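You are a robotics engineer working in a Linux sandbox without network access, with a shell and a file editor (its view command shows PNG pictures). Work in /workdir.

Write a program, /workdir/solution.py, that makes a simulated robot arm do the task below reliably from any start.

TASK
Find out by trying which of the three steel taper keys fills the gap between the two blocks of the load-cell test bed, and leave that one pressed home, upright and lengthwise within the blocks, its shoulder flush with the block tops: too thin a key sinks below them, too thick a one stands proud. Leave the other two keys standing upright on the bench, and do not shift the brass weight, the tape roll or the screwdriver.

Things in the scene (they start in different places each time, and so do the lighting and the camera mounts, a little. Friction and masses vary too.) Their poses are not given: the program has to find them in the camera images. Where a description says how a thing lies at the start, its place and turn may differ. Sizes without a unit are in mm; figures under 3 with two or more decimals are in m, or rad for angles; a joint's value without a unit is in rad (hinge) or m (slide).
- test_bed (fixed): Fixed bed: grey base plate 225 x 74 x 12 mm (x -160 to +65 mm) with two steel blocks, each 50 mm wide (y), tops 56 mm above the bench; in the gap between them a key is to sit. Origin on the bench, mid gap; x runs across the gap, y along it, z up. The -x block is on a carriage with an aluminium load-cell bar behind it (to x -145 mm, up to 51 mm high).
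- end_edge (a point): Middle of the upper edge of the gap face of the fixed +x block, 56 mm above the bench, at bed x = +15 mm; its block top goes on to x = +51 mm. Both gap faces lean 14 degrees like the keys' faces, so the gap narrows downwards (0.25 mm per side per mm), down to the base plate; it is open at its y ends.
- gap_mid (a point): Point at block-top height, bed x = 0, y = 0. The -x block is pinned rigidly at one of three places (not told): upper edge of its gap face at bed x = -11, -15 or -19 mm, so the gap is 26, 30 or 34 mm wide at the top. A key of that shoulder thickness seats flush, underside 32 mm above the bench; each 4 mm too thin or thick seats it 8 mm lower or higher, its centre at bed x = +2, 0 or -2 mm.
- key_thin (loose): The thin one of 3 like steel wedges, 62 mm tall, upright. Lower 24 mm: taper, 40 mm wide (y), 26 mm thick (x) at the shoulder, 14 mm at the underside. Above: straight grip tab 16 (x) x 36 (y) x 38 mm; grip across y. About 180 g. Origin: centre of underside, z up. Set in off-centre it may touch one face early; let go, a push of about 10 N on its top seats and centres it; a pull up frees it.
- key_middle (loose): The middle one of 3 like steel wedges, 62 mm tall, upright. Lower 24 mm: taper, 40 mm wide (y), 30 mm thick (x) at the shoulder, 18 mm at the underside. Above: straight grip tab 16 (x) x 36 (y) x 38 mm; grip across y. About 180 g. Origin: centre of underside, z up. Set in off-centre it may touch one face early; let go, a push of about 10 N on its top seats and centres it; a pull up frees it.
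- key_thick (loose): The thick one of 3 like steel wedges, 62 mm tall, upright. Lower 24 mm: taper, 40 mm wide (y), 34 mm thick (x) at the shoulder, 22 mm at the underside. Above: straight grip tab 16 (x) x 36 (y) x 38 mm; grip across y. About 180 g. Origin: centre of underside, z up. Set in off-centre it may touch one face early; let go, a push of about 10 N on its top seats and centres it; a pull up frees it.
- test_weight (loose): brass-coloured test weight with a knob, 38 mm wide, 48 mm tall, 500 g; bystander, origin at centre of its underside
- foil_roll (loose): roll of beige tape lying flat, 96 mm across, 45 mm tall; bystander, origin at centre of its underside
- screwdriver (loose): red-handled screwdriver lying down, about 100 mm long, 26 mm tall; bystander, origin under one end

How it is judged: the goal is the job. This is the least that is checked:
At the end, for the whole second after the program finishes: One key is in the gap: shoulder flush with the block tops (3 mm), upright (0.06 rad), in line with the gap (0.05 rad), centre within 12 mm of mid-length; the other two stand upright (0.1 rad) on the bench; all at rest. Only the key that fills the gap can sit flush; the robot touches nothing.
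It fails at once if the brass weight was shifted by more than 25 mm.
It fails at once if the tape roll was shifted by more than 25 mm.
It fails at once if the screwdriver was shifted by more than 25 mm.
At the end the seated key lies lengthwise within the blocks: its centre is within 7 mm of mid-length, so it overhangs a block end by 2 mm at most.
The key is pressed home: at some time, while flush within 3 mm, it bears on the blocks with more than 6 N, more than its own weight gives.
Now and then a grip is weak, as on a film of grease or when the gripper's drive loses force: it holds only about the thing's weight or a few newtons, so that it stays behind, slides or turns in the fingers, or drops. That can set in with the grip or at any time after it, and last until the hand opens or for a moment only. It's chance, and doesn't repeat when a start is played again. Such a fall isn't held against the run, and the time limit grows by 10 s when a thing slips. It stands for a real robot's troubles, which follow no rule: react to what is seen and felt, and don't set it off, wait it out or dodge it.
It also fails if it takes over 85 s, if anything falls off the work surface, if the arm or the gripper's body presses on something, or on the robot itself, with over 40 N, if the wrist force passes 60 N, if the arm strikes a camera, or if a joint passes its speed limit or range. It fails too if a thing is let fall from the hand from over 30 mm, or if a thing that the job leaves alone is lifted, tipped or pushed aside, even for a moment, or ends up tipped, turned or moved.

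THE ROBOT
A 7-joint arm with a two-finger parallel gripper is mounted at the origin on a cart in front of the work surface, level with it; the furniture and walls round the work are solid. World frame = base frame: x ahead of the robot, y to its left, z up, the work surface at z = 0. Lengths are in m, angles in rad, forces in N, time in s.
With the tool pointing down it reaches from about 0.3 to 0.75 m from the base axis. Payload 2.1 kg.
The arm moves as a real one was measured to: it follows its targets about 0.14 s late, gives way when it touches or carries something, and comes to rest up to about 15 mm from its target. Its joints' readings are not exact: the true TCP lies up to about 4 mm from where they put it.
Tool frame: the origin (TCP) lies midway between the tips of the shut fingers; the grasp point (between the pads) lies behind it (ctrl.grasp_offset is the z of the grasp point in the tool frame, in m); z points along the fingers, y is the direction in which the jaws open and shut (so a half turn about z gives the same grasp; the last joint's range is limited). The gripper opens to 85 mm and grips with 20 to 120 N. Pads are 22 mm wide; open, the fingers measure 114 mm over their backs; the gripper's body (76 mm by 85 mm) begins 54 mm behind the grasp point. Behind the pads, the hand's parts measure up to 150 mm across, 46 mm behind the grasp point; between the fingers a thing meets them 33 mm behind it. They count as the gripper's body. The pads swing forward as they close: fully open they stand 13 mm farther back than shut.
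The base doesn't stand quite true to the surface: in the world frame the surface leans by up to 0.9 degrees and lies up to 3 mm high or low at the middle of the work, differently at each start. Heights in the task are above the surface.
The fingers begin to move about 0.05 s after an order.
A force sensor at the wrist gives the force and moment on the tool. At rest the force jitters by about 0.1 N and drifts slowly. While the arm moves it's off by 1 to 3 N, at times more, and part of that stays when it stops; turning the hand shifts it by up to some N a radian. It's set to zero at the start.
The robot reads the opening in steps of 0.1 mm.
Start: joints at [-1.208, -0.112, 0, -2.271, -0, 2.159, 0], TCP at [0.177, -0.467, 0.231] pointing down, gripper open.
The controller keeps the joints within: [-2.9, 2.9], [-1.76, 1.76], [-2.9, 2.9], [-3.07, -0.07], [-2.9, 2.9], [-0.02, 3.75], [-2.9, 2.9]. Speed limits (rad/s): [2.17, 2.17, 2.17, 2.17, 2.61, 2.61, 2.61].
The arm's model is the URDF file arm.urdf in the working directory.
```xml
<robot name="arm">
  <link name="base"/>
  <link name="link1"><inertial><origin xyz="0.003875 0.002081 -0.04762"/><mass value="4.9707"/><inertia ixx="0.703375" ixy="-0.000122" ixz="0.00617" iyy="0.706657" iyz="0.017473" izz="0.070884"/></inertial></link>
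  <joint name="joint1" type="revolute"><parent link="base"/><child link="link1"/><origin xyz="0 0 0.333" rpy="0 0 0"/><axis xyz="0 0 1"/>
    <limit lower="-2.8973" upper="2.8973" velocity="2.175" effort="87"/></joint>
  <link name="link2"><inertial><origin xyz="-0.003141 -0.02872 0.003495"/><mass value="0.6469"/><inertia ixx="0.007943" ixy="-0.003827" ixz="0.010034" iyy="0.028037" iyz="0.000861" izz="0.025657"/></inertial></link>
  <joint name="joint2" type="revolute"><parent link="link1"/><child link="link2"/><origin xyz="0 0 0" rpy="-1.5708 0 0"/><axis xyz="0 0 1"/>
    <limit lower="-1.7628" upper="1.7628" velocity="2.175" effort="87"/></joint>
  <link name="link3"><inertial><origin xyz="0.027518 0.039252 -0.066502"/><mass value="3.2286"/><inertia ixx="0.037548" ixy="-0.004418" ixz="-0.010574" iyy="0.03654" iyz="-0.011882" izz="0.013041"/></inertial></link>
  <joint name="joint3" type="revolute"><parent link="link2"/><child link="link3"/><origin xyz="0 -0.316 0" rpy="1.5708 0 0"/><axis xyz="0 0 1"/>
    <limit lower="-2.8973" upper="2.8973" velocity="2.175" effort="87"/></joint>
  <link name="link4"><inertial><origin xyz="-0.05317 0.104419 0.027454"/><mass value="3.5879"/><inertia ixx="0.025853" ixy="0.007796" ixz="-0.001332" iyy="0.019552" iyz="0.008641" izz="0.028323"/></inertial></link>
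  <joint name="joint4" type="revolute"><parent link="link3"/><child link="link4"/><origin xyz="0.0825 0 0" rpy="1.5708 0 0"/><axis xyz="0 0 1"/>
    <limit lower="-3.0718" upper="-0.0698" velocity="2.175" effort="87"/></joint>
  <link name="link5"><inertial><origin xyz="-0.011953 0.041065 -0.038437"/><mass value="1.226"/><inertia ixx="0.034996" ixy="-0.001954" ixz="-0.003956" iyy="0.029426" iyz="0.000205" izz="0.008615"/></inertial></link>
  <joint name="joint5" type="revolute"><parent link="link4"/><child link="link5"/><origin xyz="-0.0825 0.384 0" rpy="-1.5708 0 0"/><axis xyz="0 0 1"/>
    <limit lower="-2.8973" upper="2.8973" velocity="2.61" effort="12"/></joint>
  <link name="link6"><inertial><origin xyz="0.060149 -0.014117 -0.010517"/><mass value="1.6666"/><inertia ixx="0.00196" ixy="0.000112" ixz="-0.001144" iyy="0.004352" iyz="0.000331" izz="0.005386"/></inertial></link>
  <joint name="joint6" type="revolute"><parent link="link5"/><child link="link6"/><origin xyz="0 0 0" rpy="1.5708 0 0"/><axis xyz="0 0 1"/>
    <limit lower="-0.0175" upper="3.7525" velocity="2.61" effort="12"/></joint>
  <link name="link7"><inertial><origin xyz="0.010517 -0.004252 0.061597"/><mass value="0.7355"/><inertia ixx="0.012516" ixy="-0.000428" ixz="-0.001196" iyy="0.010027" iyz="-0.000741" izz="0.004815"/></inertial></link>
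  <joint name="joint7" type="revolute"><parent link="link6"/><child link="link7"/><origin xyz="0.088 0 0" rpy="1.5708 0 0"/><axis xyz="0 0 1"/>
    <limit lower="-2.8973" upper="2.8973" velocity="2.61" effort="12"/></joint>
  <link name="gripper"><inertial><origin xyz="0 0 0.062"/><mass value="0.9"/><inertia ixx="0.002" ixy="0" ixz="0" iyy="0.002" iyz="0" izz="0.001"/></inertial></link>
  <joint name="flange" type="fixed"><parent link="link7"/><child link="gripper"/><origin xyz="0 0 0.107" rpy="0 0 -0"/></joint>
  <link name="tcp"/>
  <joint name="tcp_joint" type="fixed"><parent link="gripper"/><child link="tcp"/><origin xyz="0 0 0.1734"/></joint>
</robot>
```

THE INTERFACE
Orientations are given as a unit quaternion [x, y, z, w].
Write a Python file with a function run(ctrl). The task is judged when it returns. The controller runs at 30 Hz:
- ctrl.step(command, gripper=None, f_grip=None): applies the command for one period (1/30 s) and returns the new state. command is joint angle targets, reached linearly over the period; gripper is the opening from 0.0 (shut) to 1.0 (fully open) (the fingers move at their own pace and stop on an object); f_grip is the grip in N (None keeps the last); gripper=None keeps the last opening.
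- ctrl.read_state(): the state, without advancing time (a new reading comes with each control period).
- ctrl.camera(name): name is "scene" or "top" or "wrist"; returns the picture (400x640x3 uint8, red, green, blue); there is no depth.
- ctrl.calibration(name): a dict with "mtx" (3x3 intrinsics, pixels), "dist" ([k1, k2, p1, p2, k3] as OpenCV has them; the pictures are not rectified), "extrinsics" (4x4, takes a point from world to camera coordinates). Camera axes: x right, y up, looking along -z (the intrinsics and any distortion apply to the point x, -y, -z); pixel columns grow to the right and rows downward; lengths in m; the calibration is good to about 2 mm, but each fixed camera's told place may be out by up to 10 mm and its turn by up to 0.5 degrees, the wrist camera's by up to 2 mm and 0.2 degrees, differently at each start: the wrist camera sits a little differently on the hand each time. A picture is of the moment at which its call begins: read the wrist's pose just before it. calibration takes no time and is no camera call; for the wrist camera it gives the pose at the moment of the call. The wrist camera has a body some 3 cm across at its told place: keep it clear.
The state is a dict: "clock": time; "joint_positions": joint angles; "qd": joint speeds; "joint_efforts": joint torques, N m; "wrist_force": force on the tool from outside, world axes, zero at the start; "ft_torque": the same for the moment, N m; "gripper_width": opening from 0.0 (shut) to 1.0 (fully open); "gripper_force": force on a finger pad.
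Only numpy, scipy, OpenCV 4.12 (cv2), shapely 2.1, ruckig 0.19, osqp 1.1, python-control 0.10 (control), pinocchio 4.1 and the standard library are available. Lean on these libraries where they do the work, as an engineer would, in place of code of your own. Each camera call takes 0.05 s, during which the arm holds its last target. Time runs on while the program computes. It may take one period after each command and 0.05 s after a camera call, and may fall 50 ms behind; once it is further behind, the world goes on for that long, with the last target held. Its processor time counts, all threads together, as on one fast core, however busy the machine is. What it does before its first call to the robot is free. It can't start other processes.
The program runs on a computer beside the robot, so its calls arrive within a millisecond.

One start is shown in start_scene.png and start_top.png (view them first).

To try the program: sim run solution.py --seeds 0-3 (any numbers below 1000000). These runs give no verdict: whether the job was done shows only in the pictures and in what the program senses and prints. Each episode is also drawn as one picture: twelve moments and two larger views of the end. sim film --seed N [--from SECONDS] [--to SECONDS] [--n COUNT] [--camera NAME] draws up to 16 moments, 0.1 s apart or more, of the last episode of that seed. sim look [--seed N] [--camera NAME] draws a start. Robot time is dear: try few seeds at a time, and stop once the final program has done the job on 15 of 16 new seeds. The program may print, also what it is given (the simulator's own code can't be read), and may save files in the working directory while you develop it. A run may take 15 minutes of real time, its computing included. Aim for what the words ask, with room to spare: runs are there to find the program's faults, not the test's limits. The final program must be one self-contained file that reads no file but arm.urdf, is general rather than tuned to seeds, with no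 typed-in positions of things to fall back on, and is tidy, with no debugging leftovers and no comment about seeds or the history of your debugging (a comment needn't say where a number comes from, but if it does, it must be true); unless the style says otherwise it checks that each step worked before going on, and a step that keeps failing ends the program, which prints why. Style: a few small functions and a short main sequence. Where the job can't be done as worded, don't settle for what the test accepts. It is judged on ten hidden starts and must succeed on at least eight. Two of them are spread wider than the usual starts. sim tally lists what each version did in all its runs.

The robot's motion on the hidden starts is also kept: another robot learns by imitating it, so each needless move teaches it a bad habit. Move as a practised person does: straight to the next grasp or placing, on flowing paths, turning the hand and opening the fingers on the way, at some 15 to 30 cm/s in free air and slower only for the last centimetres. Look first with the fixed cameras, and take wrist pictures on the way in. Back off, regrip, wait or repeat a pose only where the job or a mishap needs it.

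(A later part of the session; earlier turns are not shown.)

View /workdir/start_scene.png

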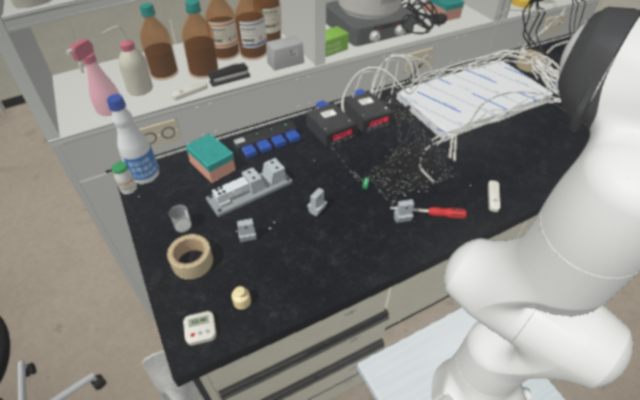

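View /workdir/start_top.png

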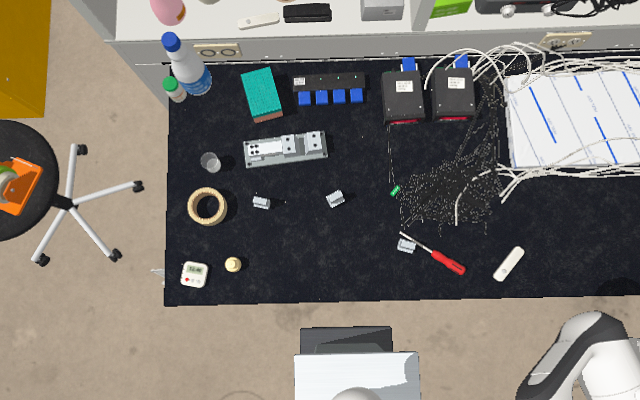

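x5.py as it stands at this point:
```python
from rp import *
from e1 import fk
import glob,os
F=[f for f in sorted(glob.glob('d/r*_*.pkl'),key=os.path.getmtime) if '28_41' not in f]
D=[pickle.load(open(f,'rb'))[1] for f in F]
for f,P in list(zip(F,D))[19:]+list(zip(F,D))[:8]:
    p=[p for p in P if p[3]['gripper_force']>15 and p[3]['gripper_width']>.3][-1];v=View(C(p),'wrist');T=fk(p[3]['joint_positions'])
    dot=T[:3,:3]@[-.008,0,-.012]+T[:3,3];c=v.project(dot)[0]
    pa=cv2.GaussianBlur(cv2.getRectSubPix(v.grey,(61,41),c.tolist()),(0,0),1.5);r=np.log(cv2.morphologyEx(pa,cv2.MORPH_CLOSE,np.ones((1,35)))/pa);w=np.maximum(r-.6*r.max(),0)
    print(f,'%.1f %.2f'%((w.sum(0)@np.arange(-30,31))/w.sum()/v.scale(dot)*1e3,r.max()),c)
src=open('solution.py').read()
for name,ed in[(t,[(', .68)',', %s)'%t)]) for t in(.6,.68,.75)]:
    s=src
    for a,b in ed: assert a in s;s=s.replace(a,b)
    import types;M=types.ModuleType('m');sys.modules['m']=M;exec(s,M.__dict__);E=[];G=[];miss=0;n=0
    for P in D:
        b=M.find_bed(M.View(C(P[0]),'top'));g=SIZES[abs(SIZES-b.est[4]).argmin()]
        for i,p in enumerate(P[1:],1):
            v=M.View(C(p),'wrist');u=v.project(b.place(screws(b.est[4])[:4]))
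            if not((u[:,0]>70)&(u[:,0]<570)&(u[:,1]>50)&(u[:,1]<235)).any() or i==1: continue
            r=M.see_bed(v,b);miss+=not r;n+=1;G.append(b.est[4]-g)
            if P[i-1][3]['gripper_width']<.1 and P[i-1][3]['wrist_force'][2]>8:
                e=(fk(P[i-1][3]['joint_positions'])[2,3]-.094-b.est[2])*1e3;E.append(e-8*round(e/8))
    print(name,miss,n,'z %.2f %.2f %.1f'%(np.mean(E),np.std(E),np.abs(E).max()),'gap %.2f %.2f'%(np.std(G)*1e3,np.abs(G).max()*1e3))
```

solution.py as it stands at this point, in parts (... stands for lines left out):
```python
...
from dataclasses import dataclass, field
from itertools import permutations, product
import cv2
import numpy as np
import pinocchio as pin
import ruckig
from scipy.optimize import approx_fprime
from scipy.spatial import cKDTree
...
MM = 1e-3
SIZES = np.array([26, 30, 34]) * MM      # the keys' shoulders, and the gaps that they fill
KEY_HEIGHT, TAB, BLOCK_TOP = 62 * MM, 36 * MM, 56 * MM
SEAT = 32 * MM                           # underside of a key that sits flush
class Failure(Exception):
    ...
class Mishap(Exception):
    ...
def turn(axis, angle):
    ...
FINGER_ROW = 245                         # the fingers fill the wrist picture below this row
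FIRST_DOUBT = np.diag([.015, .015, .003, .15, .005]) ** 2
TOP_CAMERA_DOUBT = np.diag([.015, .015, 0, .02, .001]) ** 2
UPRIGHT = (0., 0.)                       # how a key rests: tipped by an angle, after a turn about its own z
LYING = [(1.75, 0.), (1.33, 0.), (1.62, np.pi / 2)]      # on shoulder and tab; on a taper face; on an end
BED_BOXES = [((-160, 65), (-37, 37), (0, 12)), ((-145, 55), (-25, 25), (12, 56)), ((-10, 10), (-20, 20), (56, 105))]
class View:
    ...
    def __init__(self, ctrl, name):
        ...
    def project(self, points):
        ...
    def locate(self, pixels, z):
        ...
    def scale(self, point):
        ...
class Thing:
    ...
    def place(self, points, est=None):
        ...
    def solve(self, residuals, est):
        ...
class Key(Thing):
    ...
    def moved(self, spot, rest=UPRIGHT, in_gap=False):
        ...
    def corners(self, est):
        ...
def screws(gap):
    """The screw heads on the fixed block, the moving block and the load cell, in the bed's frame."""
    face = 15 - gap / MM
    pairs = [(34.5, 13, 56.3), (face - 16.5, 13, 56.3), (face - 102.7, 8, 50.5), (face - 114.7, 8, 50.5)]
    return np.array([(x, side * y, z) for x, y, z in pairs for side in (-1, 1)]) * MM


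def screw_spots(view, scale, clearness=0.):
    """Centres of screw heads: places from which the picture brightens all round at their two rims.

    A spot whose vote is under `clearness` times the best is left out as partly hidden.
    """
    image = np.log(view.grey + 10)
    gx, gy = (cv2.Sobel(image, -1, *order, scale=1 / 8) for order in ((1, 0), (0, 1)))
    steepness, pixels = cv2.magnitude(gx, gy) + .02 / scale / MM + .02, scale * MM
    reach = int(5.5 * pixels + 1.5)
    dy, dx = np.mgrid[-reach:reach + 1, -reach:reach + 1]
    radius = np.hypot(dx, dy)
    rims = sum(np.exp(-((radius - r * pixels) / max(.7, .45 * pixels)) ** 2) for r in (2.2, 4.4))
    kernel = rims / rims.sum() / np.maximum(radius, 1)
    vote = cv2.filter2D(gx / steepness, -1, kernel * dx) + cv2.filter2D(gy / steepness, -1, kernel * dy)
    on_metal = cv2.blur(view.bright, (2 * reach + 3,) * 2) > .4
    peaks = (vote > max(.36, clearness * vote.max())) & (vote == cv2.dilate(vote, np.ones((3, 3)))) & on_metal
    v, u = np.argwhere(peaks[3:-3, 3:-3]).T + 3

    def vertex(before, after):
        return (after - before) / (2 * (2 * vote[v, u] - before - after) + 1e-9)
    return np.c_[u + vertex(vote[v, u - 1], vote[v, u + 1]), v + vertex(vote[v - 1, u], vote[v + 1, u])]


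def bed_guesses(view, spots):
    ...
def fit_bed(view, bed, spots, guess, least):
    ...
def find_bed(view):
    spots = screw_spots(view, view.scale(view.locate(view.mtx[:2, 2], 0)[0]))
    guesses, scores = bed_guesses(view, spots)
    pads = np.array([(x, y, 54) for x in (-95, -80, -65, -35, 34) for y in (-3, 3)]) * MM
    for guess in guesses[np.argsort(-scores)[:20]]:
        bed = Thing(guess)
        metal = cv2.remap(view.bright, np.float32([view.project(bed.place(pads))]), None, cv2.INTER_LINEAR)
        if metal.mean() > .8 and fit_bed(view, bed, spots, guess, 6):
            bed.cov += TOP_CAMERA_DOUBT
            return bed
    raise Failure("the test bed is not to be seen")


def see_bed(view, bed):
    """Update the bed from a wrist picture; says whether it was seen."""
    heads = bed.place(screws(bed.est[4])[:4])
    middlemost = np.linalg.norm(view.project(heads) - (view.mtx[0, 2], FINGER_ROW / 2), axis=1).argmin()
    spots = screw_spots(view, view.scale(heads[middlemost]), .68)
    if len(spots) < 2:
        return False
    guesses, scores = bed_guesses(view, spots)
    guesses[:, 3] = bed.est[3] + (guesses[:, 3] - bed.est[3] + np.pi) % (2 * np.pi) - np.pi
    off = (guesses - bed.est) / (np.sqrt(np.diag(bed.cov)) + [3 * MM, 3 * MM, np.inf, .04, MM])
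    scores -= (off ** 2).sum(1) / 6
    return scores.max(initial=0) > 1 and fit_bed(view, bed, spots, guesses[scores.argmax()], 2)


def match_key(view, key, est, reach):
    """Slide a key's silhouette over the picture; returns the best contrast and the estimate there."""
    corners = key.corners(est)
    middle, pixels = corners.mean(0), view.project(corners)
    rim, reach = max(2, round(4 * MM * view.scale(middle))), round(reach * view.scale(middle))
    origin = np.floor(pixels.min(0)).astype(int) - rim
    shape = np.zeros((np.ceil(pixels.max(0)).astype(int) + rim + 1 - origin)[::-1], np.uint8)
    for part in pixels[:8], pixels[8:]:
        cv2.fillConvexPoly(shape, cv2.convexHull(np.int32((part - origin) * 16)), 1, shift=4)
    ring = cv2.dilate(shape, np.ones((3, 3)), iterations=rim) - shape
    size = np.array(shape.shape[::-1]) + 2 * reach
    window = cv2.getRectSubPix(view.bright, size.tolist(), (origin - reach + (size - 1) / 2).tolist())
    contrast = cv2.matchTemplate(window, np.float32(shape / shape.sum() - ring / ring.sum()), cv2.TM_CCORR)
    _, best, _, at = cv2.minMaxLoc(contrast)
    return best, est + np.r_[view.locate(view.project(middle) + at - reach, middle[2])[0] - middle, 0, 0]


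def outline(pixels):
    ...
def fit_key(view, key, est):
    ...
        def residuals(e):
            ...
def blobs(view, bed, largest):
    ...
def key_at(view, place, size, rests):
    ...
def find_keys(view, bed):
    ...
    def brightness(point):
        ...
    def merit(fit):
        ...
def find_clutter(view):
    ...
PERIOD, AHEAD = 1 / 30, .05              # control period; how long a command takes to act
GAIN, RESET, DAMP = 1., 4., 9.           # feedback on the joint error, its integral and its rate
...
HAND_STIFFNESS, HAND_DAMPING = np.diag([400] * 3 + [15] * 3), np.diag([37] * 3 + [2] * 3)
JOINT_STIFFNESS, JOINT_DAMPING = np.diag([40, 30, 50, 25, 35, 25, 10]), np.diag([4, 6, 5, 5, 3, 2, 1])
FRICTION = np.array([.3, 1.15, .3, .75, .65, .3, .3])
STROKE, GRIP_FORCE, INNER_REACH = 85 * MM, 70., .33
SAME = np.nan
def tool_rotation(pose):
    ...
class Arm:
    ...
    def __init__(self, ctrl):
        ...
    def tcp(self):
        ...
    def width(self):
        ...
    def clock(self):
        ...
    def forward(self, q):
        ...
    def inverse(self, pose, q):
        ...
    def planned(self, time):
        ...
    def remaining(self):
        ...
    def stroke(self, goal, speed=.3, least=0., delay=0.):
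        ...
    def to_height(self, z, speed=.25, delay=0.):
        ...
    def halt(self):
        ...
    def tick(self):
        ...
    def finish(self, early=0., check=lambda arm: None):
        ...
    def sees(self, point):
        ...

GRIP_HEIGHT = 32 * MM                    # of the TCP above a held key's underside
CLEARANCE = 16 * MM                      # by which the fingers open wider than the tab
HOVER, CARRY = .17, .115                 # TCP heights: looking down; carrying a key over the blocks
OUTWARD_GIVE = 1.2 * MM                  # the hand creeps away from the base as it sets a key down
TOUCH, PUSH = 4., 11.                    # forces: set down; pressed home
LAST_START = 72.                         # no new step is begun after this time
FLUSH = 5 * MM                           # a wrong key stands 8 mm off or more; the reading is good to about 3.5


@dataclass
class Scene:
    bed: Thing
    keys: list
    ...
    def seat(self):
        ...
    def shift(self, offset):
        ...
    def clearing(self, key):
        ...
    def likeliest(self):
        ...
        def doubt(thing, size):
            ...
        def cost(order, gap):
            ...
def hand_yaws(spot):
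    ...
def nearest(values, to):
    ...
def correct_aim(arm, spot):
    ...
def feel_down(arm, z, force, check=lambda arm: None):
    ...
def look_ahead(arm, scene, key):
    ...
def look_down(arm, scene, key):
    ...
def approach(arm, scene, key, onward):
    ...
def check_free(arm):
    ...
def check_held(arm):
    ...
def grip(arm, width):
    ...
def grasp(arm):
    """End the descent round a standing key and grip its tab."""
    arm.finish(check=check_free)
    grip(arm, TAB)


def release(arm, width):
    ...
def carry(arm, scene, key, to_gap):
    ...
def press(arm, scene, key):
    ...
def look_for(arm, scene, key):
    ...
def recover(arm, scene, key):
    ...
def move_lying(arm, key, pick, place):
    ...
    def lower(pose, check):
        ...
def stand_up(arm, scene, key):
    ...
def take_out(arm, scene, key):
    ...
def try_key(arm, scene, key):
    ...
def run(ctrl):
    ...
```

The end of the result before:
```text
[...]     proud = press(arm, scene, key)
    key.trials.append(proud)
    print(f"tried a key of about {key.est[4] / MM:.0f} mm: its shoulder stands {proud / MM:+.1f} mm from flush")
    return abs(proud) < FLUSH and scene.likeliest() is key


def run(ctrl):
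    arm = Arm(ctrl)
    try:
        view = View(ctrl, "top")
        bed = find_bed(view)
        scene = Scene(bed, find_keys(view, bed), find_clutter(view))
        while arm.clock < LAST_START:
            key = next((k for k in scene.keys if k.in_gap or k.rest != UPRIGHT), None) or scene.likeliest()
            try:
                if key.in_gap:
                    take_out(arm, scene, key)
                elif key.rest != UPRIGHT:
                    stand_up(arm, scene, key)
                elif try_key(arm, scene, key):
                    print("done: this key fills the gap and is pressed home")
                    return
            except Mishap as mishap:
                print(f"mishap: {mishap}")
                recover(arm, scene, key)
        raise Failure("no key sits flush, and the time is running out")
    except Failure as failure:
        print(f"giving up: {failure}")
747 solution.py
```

```bash
cd /workdir; python - <<'E'
s=open('solution.py').read()
def rep(a,b):
    global s
    assert s.count(a)==1,a
    s=s.replace(a,b)
rep("def screw_spots(view, scale, clearness=0.):","def screw_spots(view, scale):")
rep('''all round at their two rims.

    A spot whose vote is under `clearness` times the best is left out as partly hidden.
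    """''','''all round at their two rims, and how well."""''')
rep("Centres of screw heads: places from which the picture brightens all round at their two rims, and how well.","Screw heads, as pixels from which the picture brightens all round at two rims, and their votes.")
rep("(vote > max(.36, clearness * vote.max()))","(vote > .36)")
rep("    return np.c_[u + vertex(vote[v, u - 1], vote[v, u + 1]), v + vertex(vote[v - 1, u], vote[v + 1, u])]","    return np.c_[u + vertex(vote[v, u - 1], vote[v, u + 1]), v + vertex(vote[v - 1, u], vote[v + 1, u])], vote[v, u]")
rep("    spots = screw_spots(view, view.scale(view.locate","    spots, _ = screw_spots(view, view.scale(view.locate")
a=s.index("    spots = screw_spots(view, view.scale(heads");b=s.index("def match_key")
s=s[:a]+'''    found, votes = screw_spots(view, view.scale(heads[middlemost]))
    for spots in found[votes > .75 * votes.max(initial=0)], found:        # half-hidden screws only if need be
        if len(spots) < 2:
            continue
        guesses, scores = bed_guesses(view, spots)
        guesses[:, 3] = bed.est[3] + (guesses[:, 3] - bed.est[3] + np.pi) % (2 * np.pi) - np.pi
        off = (guesses - bed.est) / (np.sqrt(np.diag(bed.cov)) + [3 * MM, 3 * MM, np.inf, .04, MM])
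        scores -= (off ** 2).sum(1) / 6
        if scores.max(initial=0) > 1 and fit_bed(view, bed, spots, guesses[scores.argmax()], 2):
            return True
    return False


'''+s[b:]
rep("arm.finish(check=check_free)","arm.finish(.15, check_free)")
rep("FLUSH = 5 * MM                           # a wrong key stands 8 mm off or more; the reading is good to about 3.5","FLUSH = 5 * MM                           # a wrong key stands 8 mm off or more; the reading errs by up to 3.5 mm")
open('solution.py','w').write(s)
E
sed -i "s/for t in(.6,.68,.75)/for t in(0,)/; s/\[(', .68)',', %s)'%t)\]/[]/" x5.py; python x5.py | tail -1
sed -i 's/DD=.75/DD=.85/' inj_drop.py; python mk.py inj_drop.py; sim run dev.py --seeds 100,106,110 | grep -v -e printed -e contrast;  python mk.py inj_wrong.py; sim run dev.py --seeds 109 | grep -v -e printed
```

```text
0 3 132 z -0.38 1.39 2.9 gap 0.37 1.00
seed 100: ran (32.26 s, 0.09 s of it while the program computed)
  peaks (forces smoothed over 0.04 s; joint_speed as a share of its limit): {'wrist_N': 18.61, 'joint_speed': 0.6}
    0.05 find_keys (array([  637.9,   -45.9,    -1.3, -1886.5,    33.6]), [[422.9, 89.9, 33.0], [503.6, 116.8, 29.6], [488.0, -87.5, 27.1], [649.2, 428.5, 33.3]])
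    2.65 approach (array([ 424.5,  104.5,   -1.9, 1449.2,   34.5]), array([  2. ,   2.9, 105.5]))
    mishap: the key has slipped from the fingers
    7.01 look_for (True, array([ 491.5,   43.9,   -1.5, 2870.1,   34.5]), (1.62, 1.5707963267948966))
    10.51 feel_down (True, array([477.8,  47.5,  -1. ]), array([-6.1, -0.3, 18. ]))
    14.04 feel_down (True, array([454.4,  83. ,   0.6]), array([-3. , -0.7, 12.2]))
    14.14 move_lying [[0.478, 0.048, -0.002, -0.271, 0.0], [0.453, 0.082, -0.002, -1.391, 0.0]]
    16.68 feel_down (True, array([452.7,  84.2,   6.2]), array([-1.3, -0.6,  5.8]))
    20.38 feel_down (True, array([455.3,  81.6,  43.5]), array([-2. , -1.8,  9.8]))
    20.48 move_lying [[0.453, 0.082, 0.006, -1.391, -0.8], [0.453, 0.082, 0.036, -1.391, 0.82]]
    25.27 approach (array([458.5,  71.7,  -0.6, 202.5,  34.5]), array([  1.6,  -4.1, 109.2]))
    28.52 feel_down (True, array([642.8, -24.6,  59.2]), array([-2.7,  0.3,  6.7]))
    30.02 feel_down (True, array([642.1, -24.9,  92.6]), array([-4.3,  1. , 16.2]))
    30.96 press [  640.2   -25.8    -0.7 -1887.9    33.9]
    tried a key of about 34 mm: its shoulder stands -0.7 mm from flush
    done: this key fills the gap and is pressed home
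    log 47_4 weak ticks 6
seed 106: ran (28.98 s, 0.17 s of it while the program computed)
  peaks (forces smoothed over 0.04 s; joint_speed as a share of its limit): {'wrist_N': 18.2, 'joint_speed': 0.59}
    0.10 find_keys (array([  673.4,   102. ,    -0.6, -1600.4,    33.6]), [[385.3, 166.7, 33.3], [528.6, -54.1, 27.4], [537.9, 247.4, 25.0], [641.2, 384.2, 33.5]])
    2.87 approach (array([ 385.1,  173.8,    0.3, 1828.6,   33.9]), array([  0.2,   3.4, 105.4]))
    mishap: the key has slipped from the fingers
    6.20 look_for (True, array([589.4, 172. ,  -0.1, 214.8,  33.9]), (1.33, 0.0))
    9.97 feel_down (True, array([602.8, 174.8,  -1.4]), array([-5.8, -2.5, 11.2]))
    14.03 feel_down (True, array([446.3, 119.1,  -1.1]), array([-2.1, -1.3, 10.3]))
    14.13 move_lying [[0.603, 0.175, -0.0, 0.215, 0.0], [0.445, 0.118, -0.0, -1.311, 0.0]]
    16.77 feel_down (True, array([445.3, 116.8,   3.8]), array([-2.4, -2. ,  9.4]))
    20.23 feel_down (True, array([446.1, 119.4,  40.5]), array([-2.8,  0.4, 10.5]))
    20.33 move_lying [[0.445, 0.118, 0.008, -1.311, 0.8], [0.445, 0.118, 0.038, -1.311, -0.53]]
    21.90 approach (array([  443.9,   136.7,     2.3, -1296.8,    33.7]), array([ -0.1, -17.2, 135.6]))
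    25.25 feel_down (True, array([674.9, 113.9,  67.8]), array([-2. ,  0.1,  5. ]))
    26.75 feel_down (True, array([674.4, 113.1,  95.8]), array([-4.8, -1. , 16.4]))
    27.68 press [  674.7   111.1     1.8 -1592.5    34.1]
    tried a key of about 34 mm: its shoulder stands +0.1 mm from flush
    done: this key fills the gap and is pressed home
    log 45_8 weak ticks 2
seed 110: ran (28.97 s, 0.14 s of it while the program computed)
  peaks (forces smoothed over 0.04 s; joint_speed as a share of its limit): {'wrist_N': 20.53, 'joint_speed': 0.54}
    0.05 find_keys (array([  657.6,    62.2,    -0.9, -1564.9,    33.6]), [[392.7, 181.0, 29.8], [528.1, 203.8, 33.0], [527.4, -63.4, 24.8], [608.9, 352.1, 35.0]])
    3.17 approach (array([ 543.4,  206.7,    4.5, 1686. ,   33.6]), array([  1.9,   3.2, 104.8]))
    mishap: the key has slipped from the fingers
    6.49 look_for (True, array([ 568.9,  101.4,    1.1, 2398.4,   33.6]), (1.62, 1.5707963267948966))
    9.09 feel_down (True, array([557.9, 110.6,   0.8]), array([-4.3,  0.2,  9.4]))
    12.03 feel_down (True, array([526.8, 117.8,   1.3]), array([-4.3, -1.1,  8.4]))
    12.12 move_lying [[0.559, 0.111, 0.001, -0.743, 0.0], [0.527, 0.118, 0.001, -1.351, 0.0]]
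    14.69 feel_down (True, array([527. , 119.3,   7. ]), array([-2.5, -0.9,  6. ]))
    18.43 feel_down (True, array([528.7, 117.1,  44.2]), array([-2.2, -2.1,  8.1]))
    18.52 move_lying [[0.527, 0.118, 0.009, -1.351, -0.8], [0.527, 0.118, 0.039, -1.351, 0.82]]
    21.69 approach (array([530.6, 106.8,   3.5, 201.2,  33.7]), array([ -0. ,  -1.8, 136.6]))
    25.24 feel_down (True, array([671.1,  69.4,  71.8]), array([-3.9,  0.1,  5.7]))
    26.74 feel_down (True, array([670.7,  71.3,  96.5]), array([-5.6,  0.3, 17. ]))
    27.68 press [  670.8    68.9     2.1 -1564.1    34.4]
    tried a key of about 34 mm: its shoulder stands +0.4 mm from flush
    done: this key fills the gap and is pressed home
    log 46_6 weak ticks 10
seed 100 drawn, picture: /workdir/pics/film_49_100.png
seed 106 drawn, picture: /workdir/pics/film_49_106.png
seed 110 drawn, picture: /workdir/pics/film_49_110.png
3 run
seed 109: ran (19.96 s, 0.06 s of it while the program computed)
  peaks (forces smoothed over 0.04 s; joint_speed as a share of its limit): {'wrist_N': 19.73, 'joint_speed': 0.55}
    0.11 find_keys (array([  651.2,    79.2,    -1.3, -1677.3,    29.7]), [[508.1, 187.6, 29.7], [468.0, 84.4, 33.7], [495.8, -146.4, 26.6], [643.6, 404.3, 34.1]])
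       contrast 0.92   share 0.84 bench 50.0
    2.74 approach (array([471.7,  99.5,   2.9, 824.3,  33.2]), array([  1.1,   4.1, 105.2]))
    5.53 feel_down (True, array([656.1,  98.1,  72.7]), array([-1.7,  1.7,  8.3]))
    6.83 feel_down (True, array([655.3,  95.1, 105.2]), array([-5.3, -0.7, 17.4]))
    7.72 press [  656.     95.6     2.9 -1686.8    30.4]
    tried a key of about 33 mm: its shoulder stands +8.3 mm from flush
    7.83 approach (array([  654.7,    95.2,    43.2, -1695.7,    33.2]), array([-0.3, -0.1, 93. ]))
    11.16 feel_down (True, array([472.7, 100. ,  33.5]), array([-3.7, -0.4, 12.1]))
       contrast 0.95   share 0.86 bench 50.0
       contrast 0.94   share 0.86 bench 50.0
    13.44 approach (array([ 512.2,  205. ,    1.9, 1798.3,   29.4]), array([  0.3,  -2.2, 106.2]))
    16.29 feel_down (True, array([655.4,  96.8,  65.8]), array([-3.5, -0.1,  6.7]))
    17.73 feel_down (True, array([655.3,  95.3,  97.3]), array([-4. , -0.7, 14.9]))
    18.66 press [  656.     95.6     3.  -1688.4    30.5]
    tried a key of about 29 mm: its shoulder stands +0.3 mm from flush
    done: this key fills the gap and is pressed home
    log 48_57 weak ticks 2
seed 109 drawn, picture: /workdir/pics/film_50_109.png
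1 run
```

```bash
cd /workdir; awk 'length>120' solution.py; grep -n -i -e dbg -e seed solution.py; sim run solution.py --seeds 5000-5015 > fin.txt; grep -v -e printed -e drawn fin.txt | sed 's/(forces smoothed[^)]*)//'
python - <<'E'
import re,cv2,numpy as np
F=re.findall(r'seed (\d+) drawn, picture: (\S+)',open('fin.txt').read())
T=[]
for s,f in F:
    I=cv2.imread(f);w=cv2.resize(I[675+110:675+310,200:400],None,fx=1.6,fy=1.6,interpolation=cv2.INTER_CUBIC);w=(255*(w/255)**.7).astype(np.uint8)
    t=cv2.resize(I[675+60:675+350,700:1030],(320,281));T.append(cv2.putText(np.vstack([w,t]),s,(3,18),0,.6,(0,255,0),2))
T+=[T[0]*0]*(-len(T)%6);cv2.imwrite('m.png',np.vstack([np.hstack(T[i:i+6]) for i in range(0,len(T),6)]))
E
```

View /workdir/m.png

```text
seed 5000: ran (10.37 s, 0.07 s of it while the program computed)
  peaks : {'wrist_N': 19.76, 'joint_speed': 0.63}
    tried a key of about 30 mm: its shoulder stands +1.2 mm from flush
    done: this key fills the gap and is pressed home
seed 5001: ran (8.65 s, 0.05 s of it while the program computed)
  peaks : {'wrist_N': 20.92, 'joint_speed': 0.51}
    tried a key of about 31 mm: its shoulder stands -1.3 mm from flush
    done: this key fills the gap and is pressed home
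seed 5002: ran (9.39 s, 0.09 s of it while the program computed)
  peaks : {'wrist_N': 15.54, 'joint_speed': 0.61}
    tried a key of about 30 mm: its shoulder stands -1.4 mm from flush
    done: this key fills the gap and is pressed home
seed 5003: ran (10.57 s, 0.07 s of it while the program computed)
  peaks : {'wrist_N': 18.52, 'joint_speed': 0.39}
    tried a key of about 30 mm: its shoulder stands -1.8 mm from flush
    done: this key fills the gap and is pressed home
seed 5004: ran (8.87 s)
  peaks : {'wrist_N': 18.65, 'joint_speed': 0.46}
    tried a key of about 34 mm: its shoulder stands -3.1 mm from flush
    done: this key fills the gap and is pressed home
seed 5005: ran (9.84 s, 0.11 s of it while the program computed)
  peaks : {'wrist_N': 19.98, 'joint_speed': 0.6}
    tried a key of about 31 mm: its shoulder stands +0.5 mm from flush
    done: this key fills the gap and is pressed home
seed 5006: ran (9.38 s, 0.08 s of it while the program computed)
  peaks : {'wrist_N': 19.27, 'joint_speed': 0.42}
    tried a key of about 33 mm: its shoulder stands -0.1 mm from flush
    done: this key fills the gap and is pressed home
seed 5007: ran (9.17 s, 0.07 s of it while the program computed)
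  peaks : {'wrist_N': 18.28, 'joint_speed': 0.47}
    tried a key of about 26 mm: its shoulder stands +1.9 mm from flush
    done: this key fills the gap and is pressed home
seed 5008: ran (9.95 s, 0.05 s of it while the program computed)
  peaks : {'wrist_N': 18.24, 'joint_speed': 0.47}
    tried a key of about 30 mm: its shoulder stands +1.0 mm from flush
    done: this key fills the gap and is pressed home
seed 5009: ran (9.57 s, 0.07 s of it while the program computed)
  peaks : {'wrist_N': 18.73, 'joint_speed': 0.54}
    tried a key of about 26 mm: its shoulder stands -1.4 mm from flush
    done: this key fills the gap and is pressed home
seed 5010: ran (10.35 s, 0.08 s of it while the program computed)
  peaks : {'wrist_N': 20.16, 'joint_speed': 0.37}
    tried a key of about 30 mm: its shoulder stands -1.7 mm from flush
    done: this key fills the gap and is pressed home
seed 5011: ran (10.32 s, 0.05 s of it while the program computed)
  peaks : {'wrist_N': 19.5, 'joint_speed': 0.39}
    tried a key of about 34 mm: its shoulder stands -0.1 mm from flush
    done: this key fills the gap and is pressed home
seed 5012: ran (9.83 s, 0.07 s of it while the program computed)
  peaks : {'wrist_N': 17.35, 'joint_speed': 0.54}
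    tried a key of about 30 mm: its shoulder stands -0.5 mm from flush
    done: this key fills the gap and is pressed home
seed 5013: ran (9.0 s, 0.07 s of it while the program computed)
  peaks : {'wrist_N': 18.86, 'joint_speed': 0.51}
    tried a key of about 34 mm: its shoulder stands -0.1 mm from flush
    done: this key fills the gap and is pressed home
seed 5014: ran (10.2 s)
  peaks : {'wrist_N': 18.92, 'joint_speed': 0.45}
    tried a key of about 31 mm: its shoulder stands -2.9 mm from flush
    done: this key fills the gap and is pressed home
seed 5015: ran (9.5 s, 0.07 s of it while the program computed)
  peaks : {'wrist_N': 20.37, 'joint_speed': 0.64}
    tried a key of about 30 mm: its shoulder stands +0.2 mm from flush
    done: this key fills the gap and is pressed home
16 run
```

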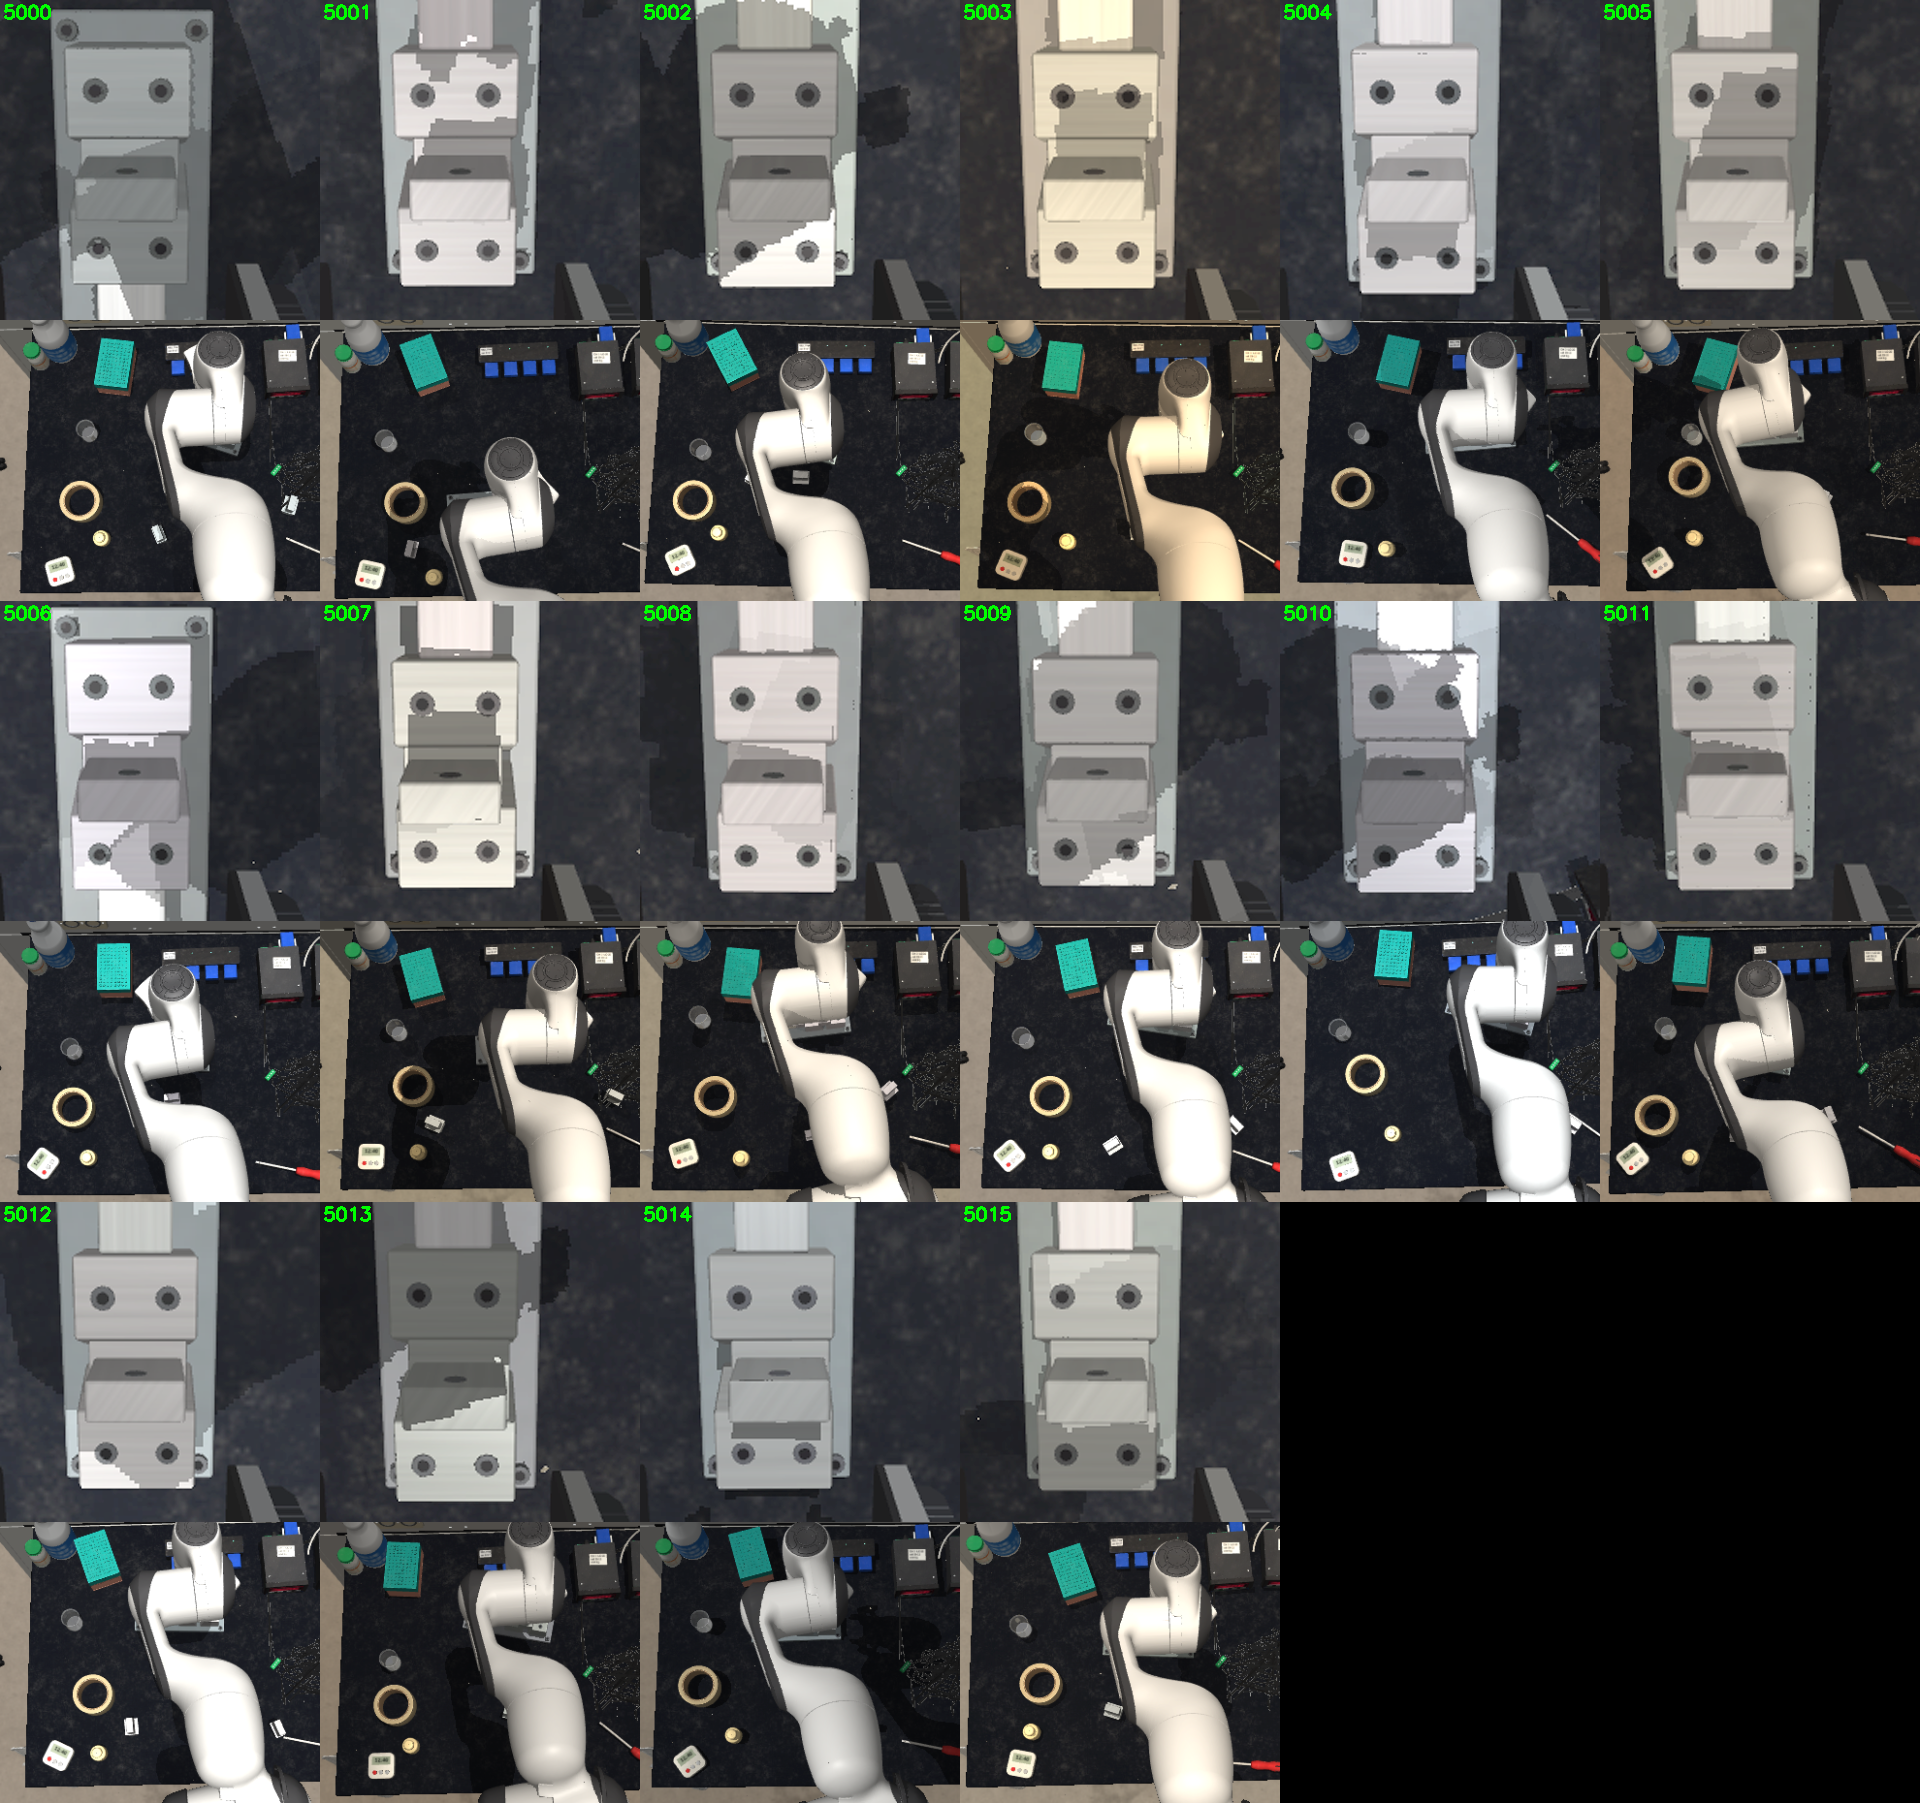

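```bash
cd /workdir; python - <<'E'
import re,cv2,numpy as np
F=re.findall(r'seed (\d+) drawn, picture: (\S+)',open('fin.txt').read());T=[]
for s,f in F:
    I=cv2.imread(f);p=np.hstack([I[70:200,60:240],I[520:650,960:1140]]);T.append(cv2.putText(cv2.resize((255*(p/255)**.7).astype(np.uint8),None,fx=1.75,fy=1.75,interpolation=cv2.INTER_CUBIC),s,(3,18),0,.6,(0,255,0),2))
T+=[T[0]*0]*2;cv2.imwrite('/tmp/m.png',np.vstack([np.hstack(T[i:i+3]) for i in range(0,18,3)]))
E
mkdir -p dev; mv d looks e0.py e1.py g?.py x?.py t[vmrw].py fa.py ident.py armsim.py vis.py mot.py mk.py dev.py rp.py sh.py inj_*.py m.png m2.png *.txt dev/; rm -rf __pycache__; ls; sim tally | tail -22
```

View /tmp/m.png

```text
arm.urdf
dev
pics
solution.py
start_scene.png
start_top.png
version 1, e0.py: 1 runs, on seeds 0; peak wrist force 0 N, highest fall 0 mm, largest shift of a thing to be left alone 0 mm
version 2, e1.py: 1 runs, on seeds 0; peak wrist force 121 N, highest fall 0 mm, largest shift of a thing to be left alone 0 mm
version 3, e1.py: 1 runs, on seeds 0; peak wrist force 2 N, highest fall 0 mm, largest shift of a thing to be left alone 0 mm
version 4, dev.py: 11 runs, on seeds 1-11; peak wrist force 18 N, highest fall 0 mm, largest shift of a thing to be left alone 0 mm
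version 5, dev.py: 8 runs, on seeds 9,11-12,19,21,28,32-33; peak wrist force 24 N, highest fall 0 mm, largest shift of a thing to be left alone 0 mm
version 6, dev.py: 4 runs, on seeds 2,7,13,28; peak wrist force 20 N, highest fall 0 mm, largest shift of a thing to be left alone 0 mm
version 7, dev.py: 4 runs, on seeds 14-17; peak wrist force 20 N, highest fall 20 mm, largest shift of a thing to be left alone 0 mm
version 8, dev.py: 4 runs, on seeds 6,8,10,18; peak wrist force 30 N, highest fall 65 mm, largest shift of a thing to be left alone 0 mm
version 9, dev.py: 12 runs, on seeds 100-111; peak wrist force 20 N, highest fall 0 mm, largest shift of a thing to be left alone 0 mm
version 10, dev.py: 3 runs, on seeds 100,106,110; peak wrist force 20 N, highest fall 59 mm, largest shift of a thing to be left alone 0 mm
version 11, dev.py: 1 runs, on seeds 109; peak wrist force 20 N, highest fall 0 mm, largest shift of a thing to be left alone 0 mm
version 12, solution.py as it stands: 16 runs, on seeds 5000-5015; peak wrist force 21 N, highest fall 0 mm, largest shift of a thing to be left alone 0 mm
```

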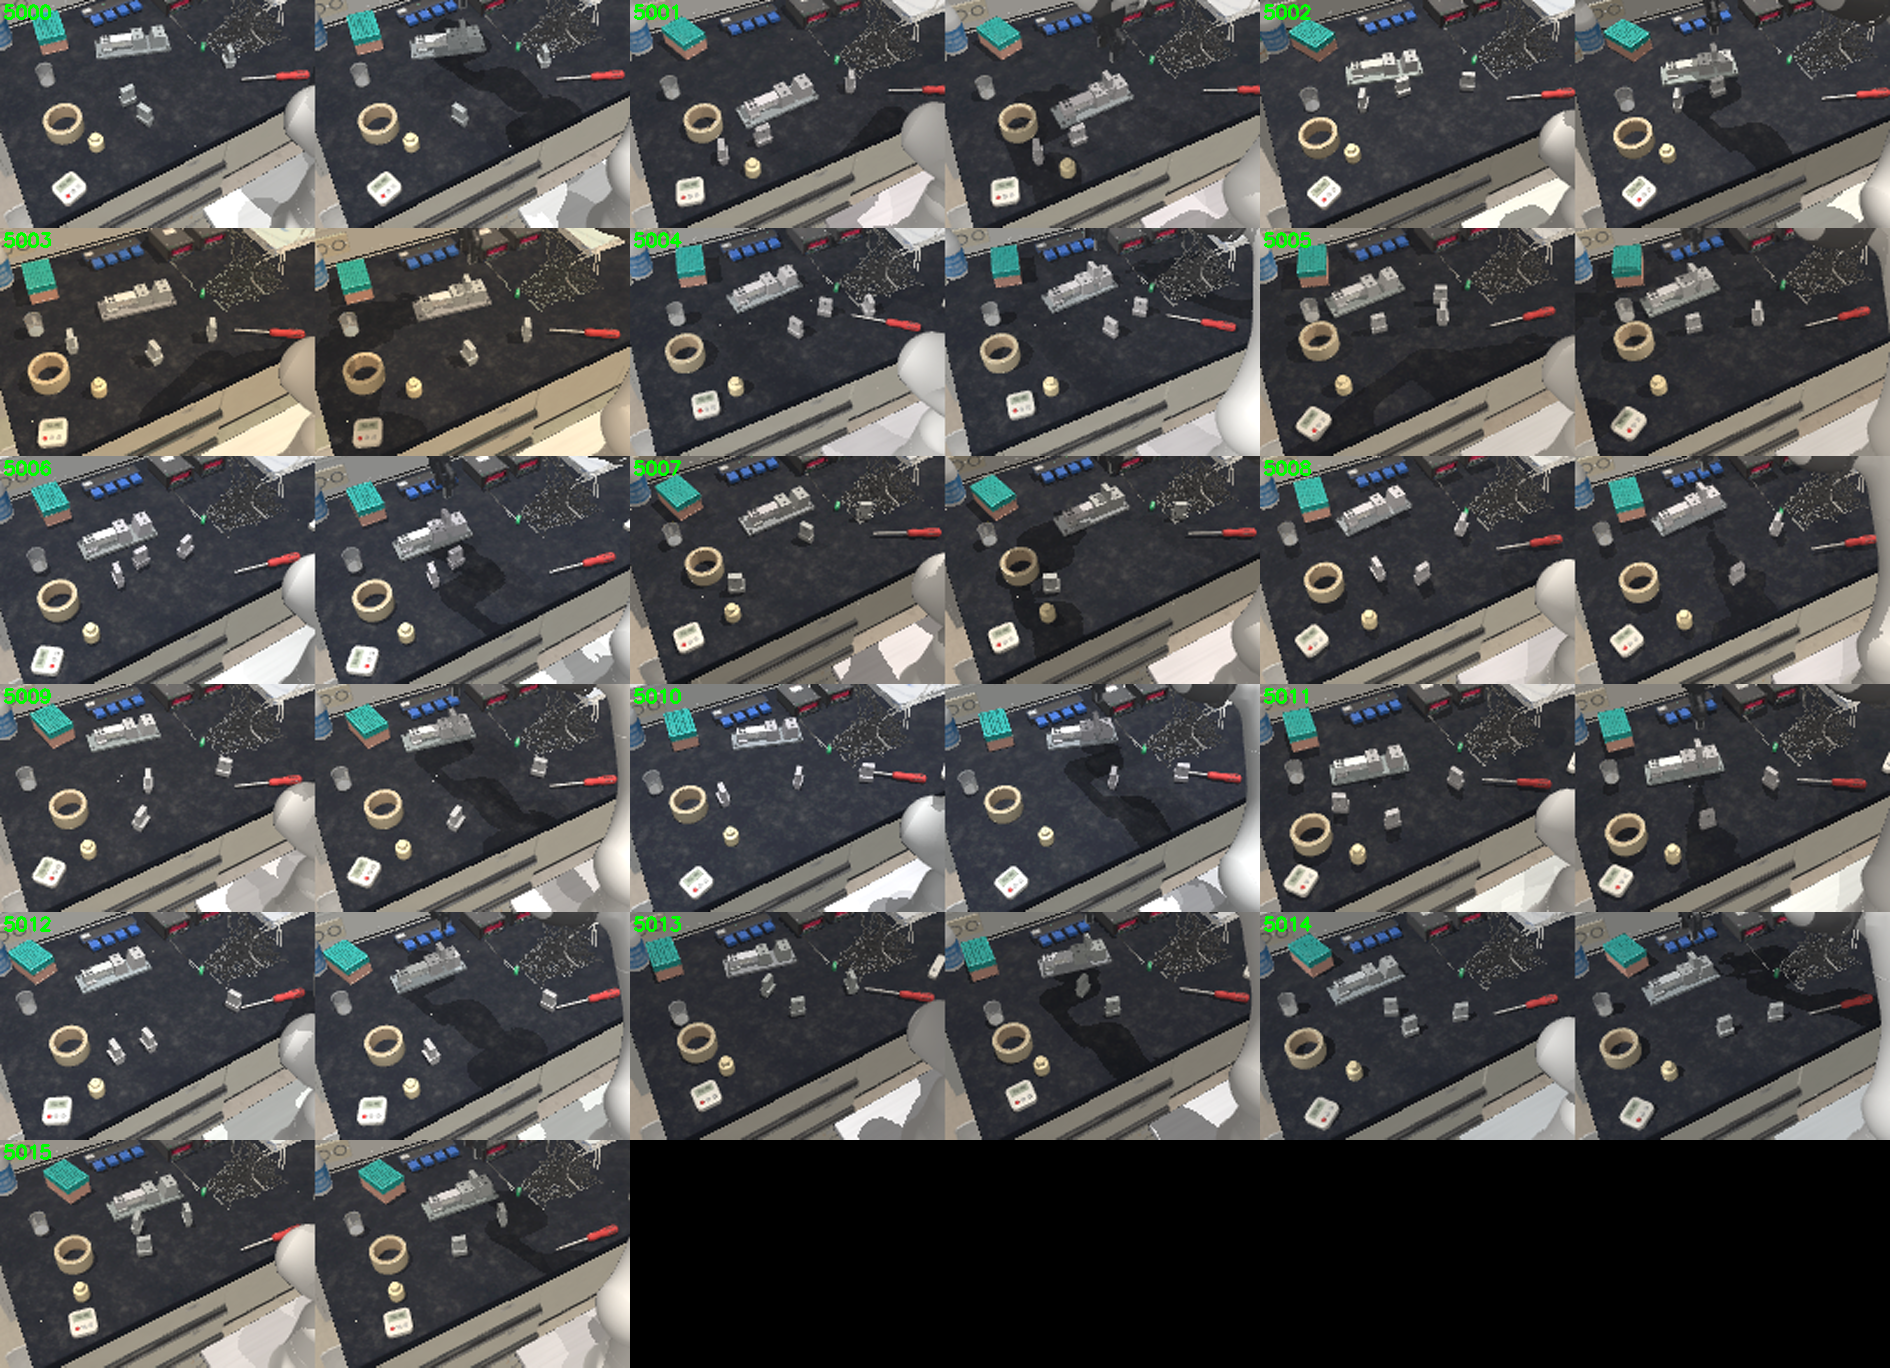

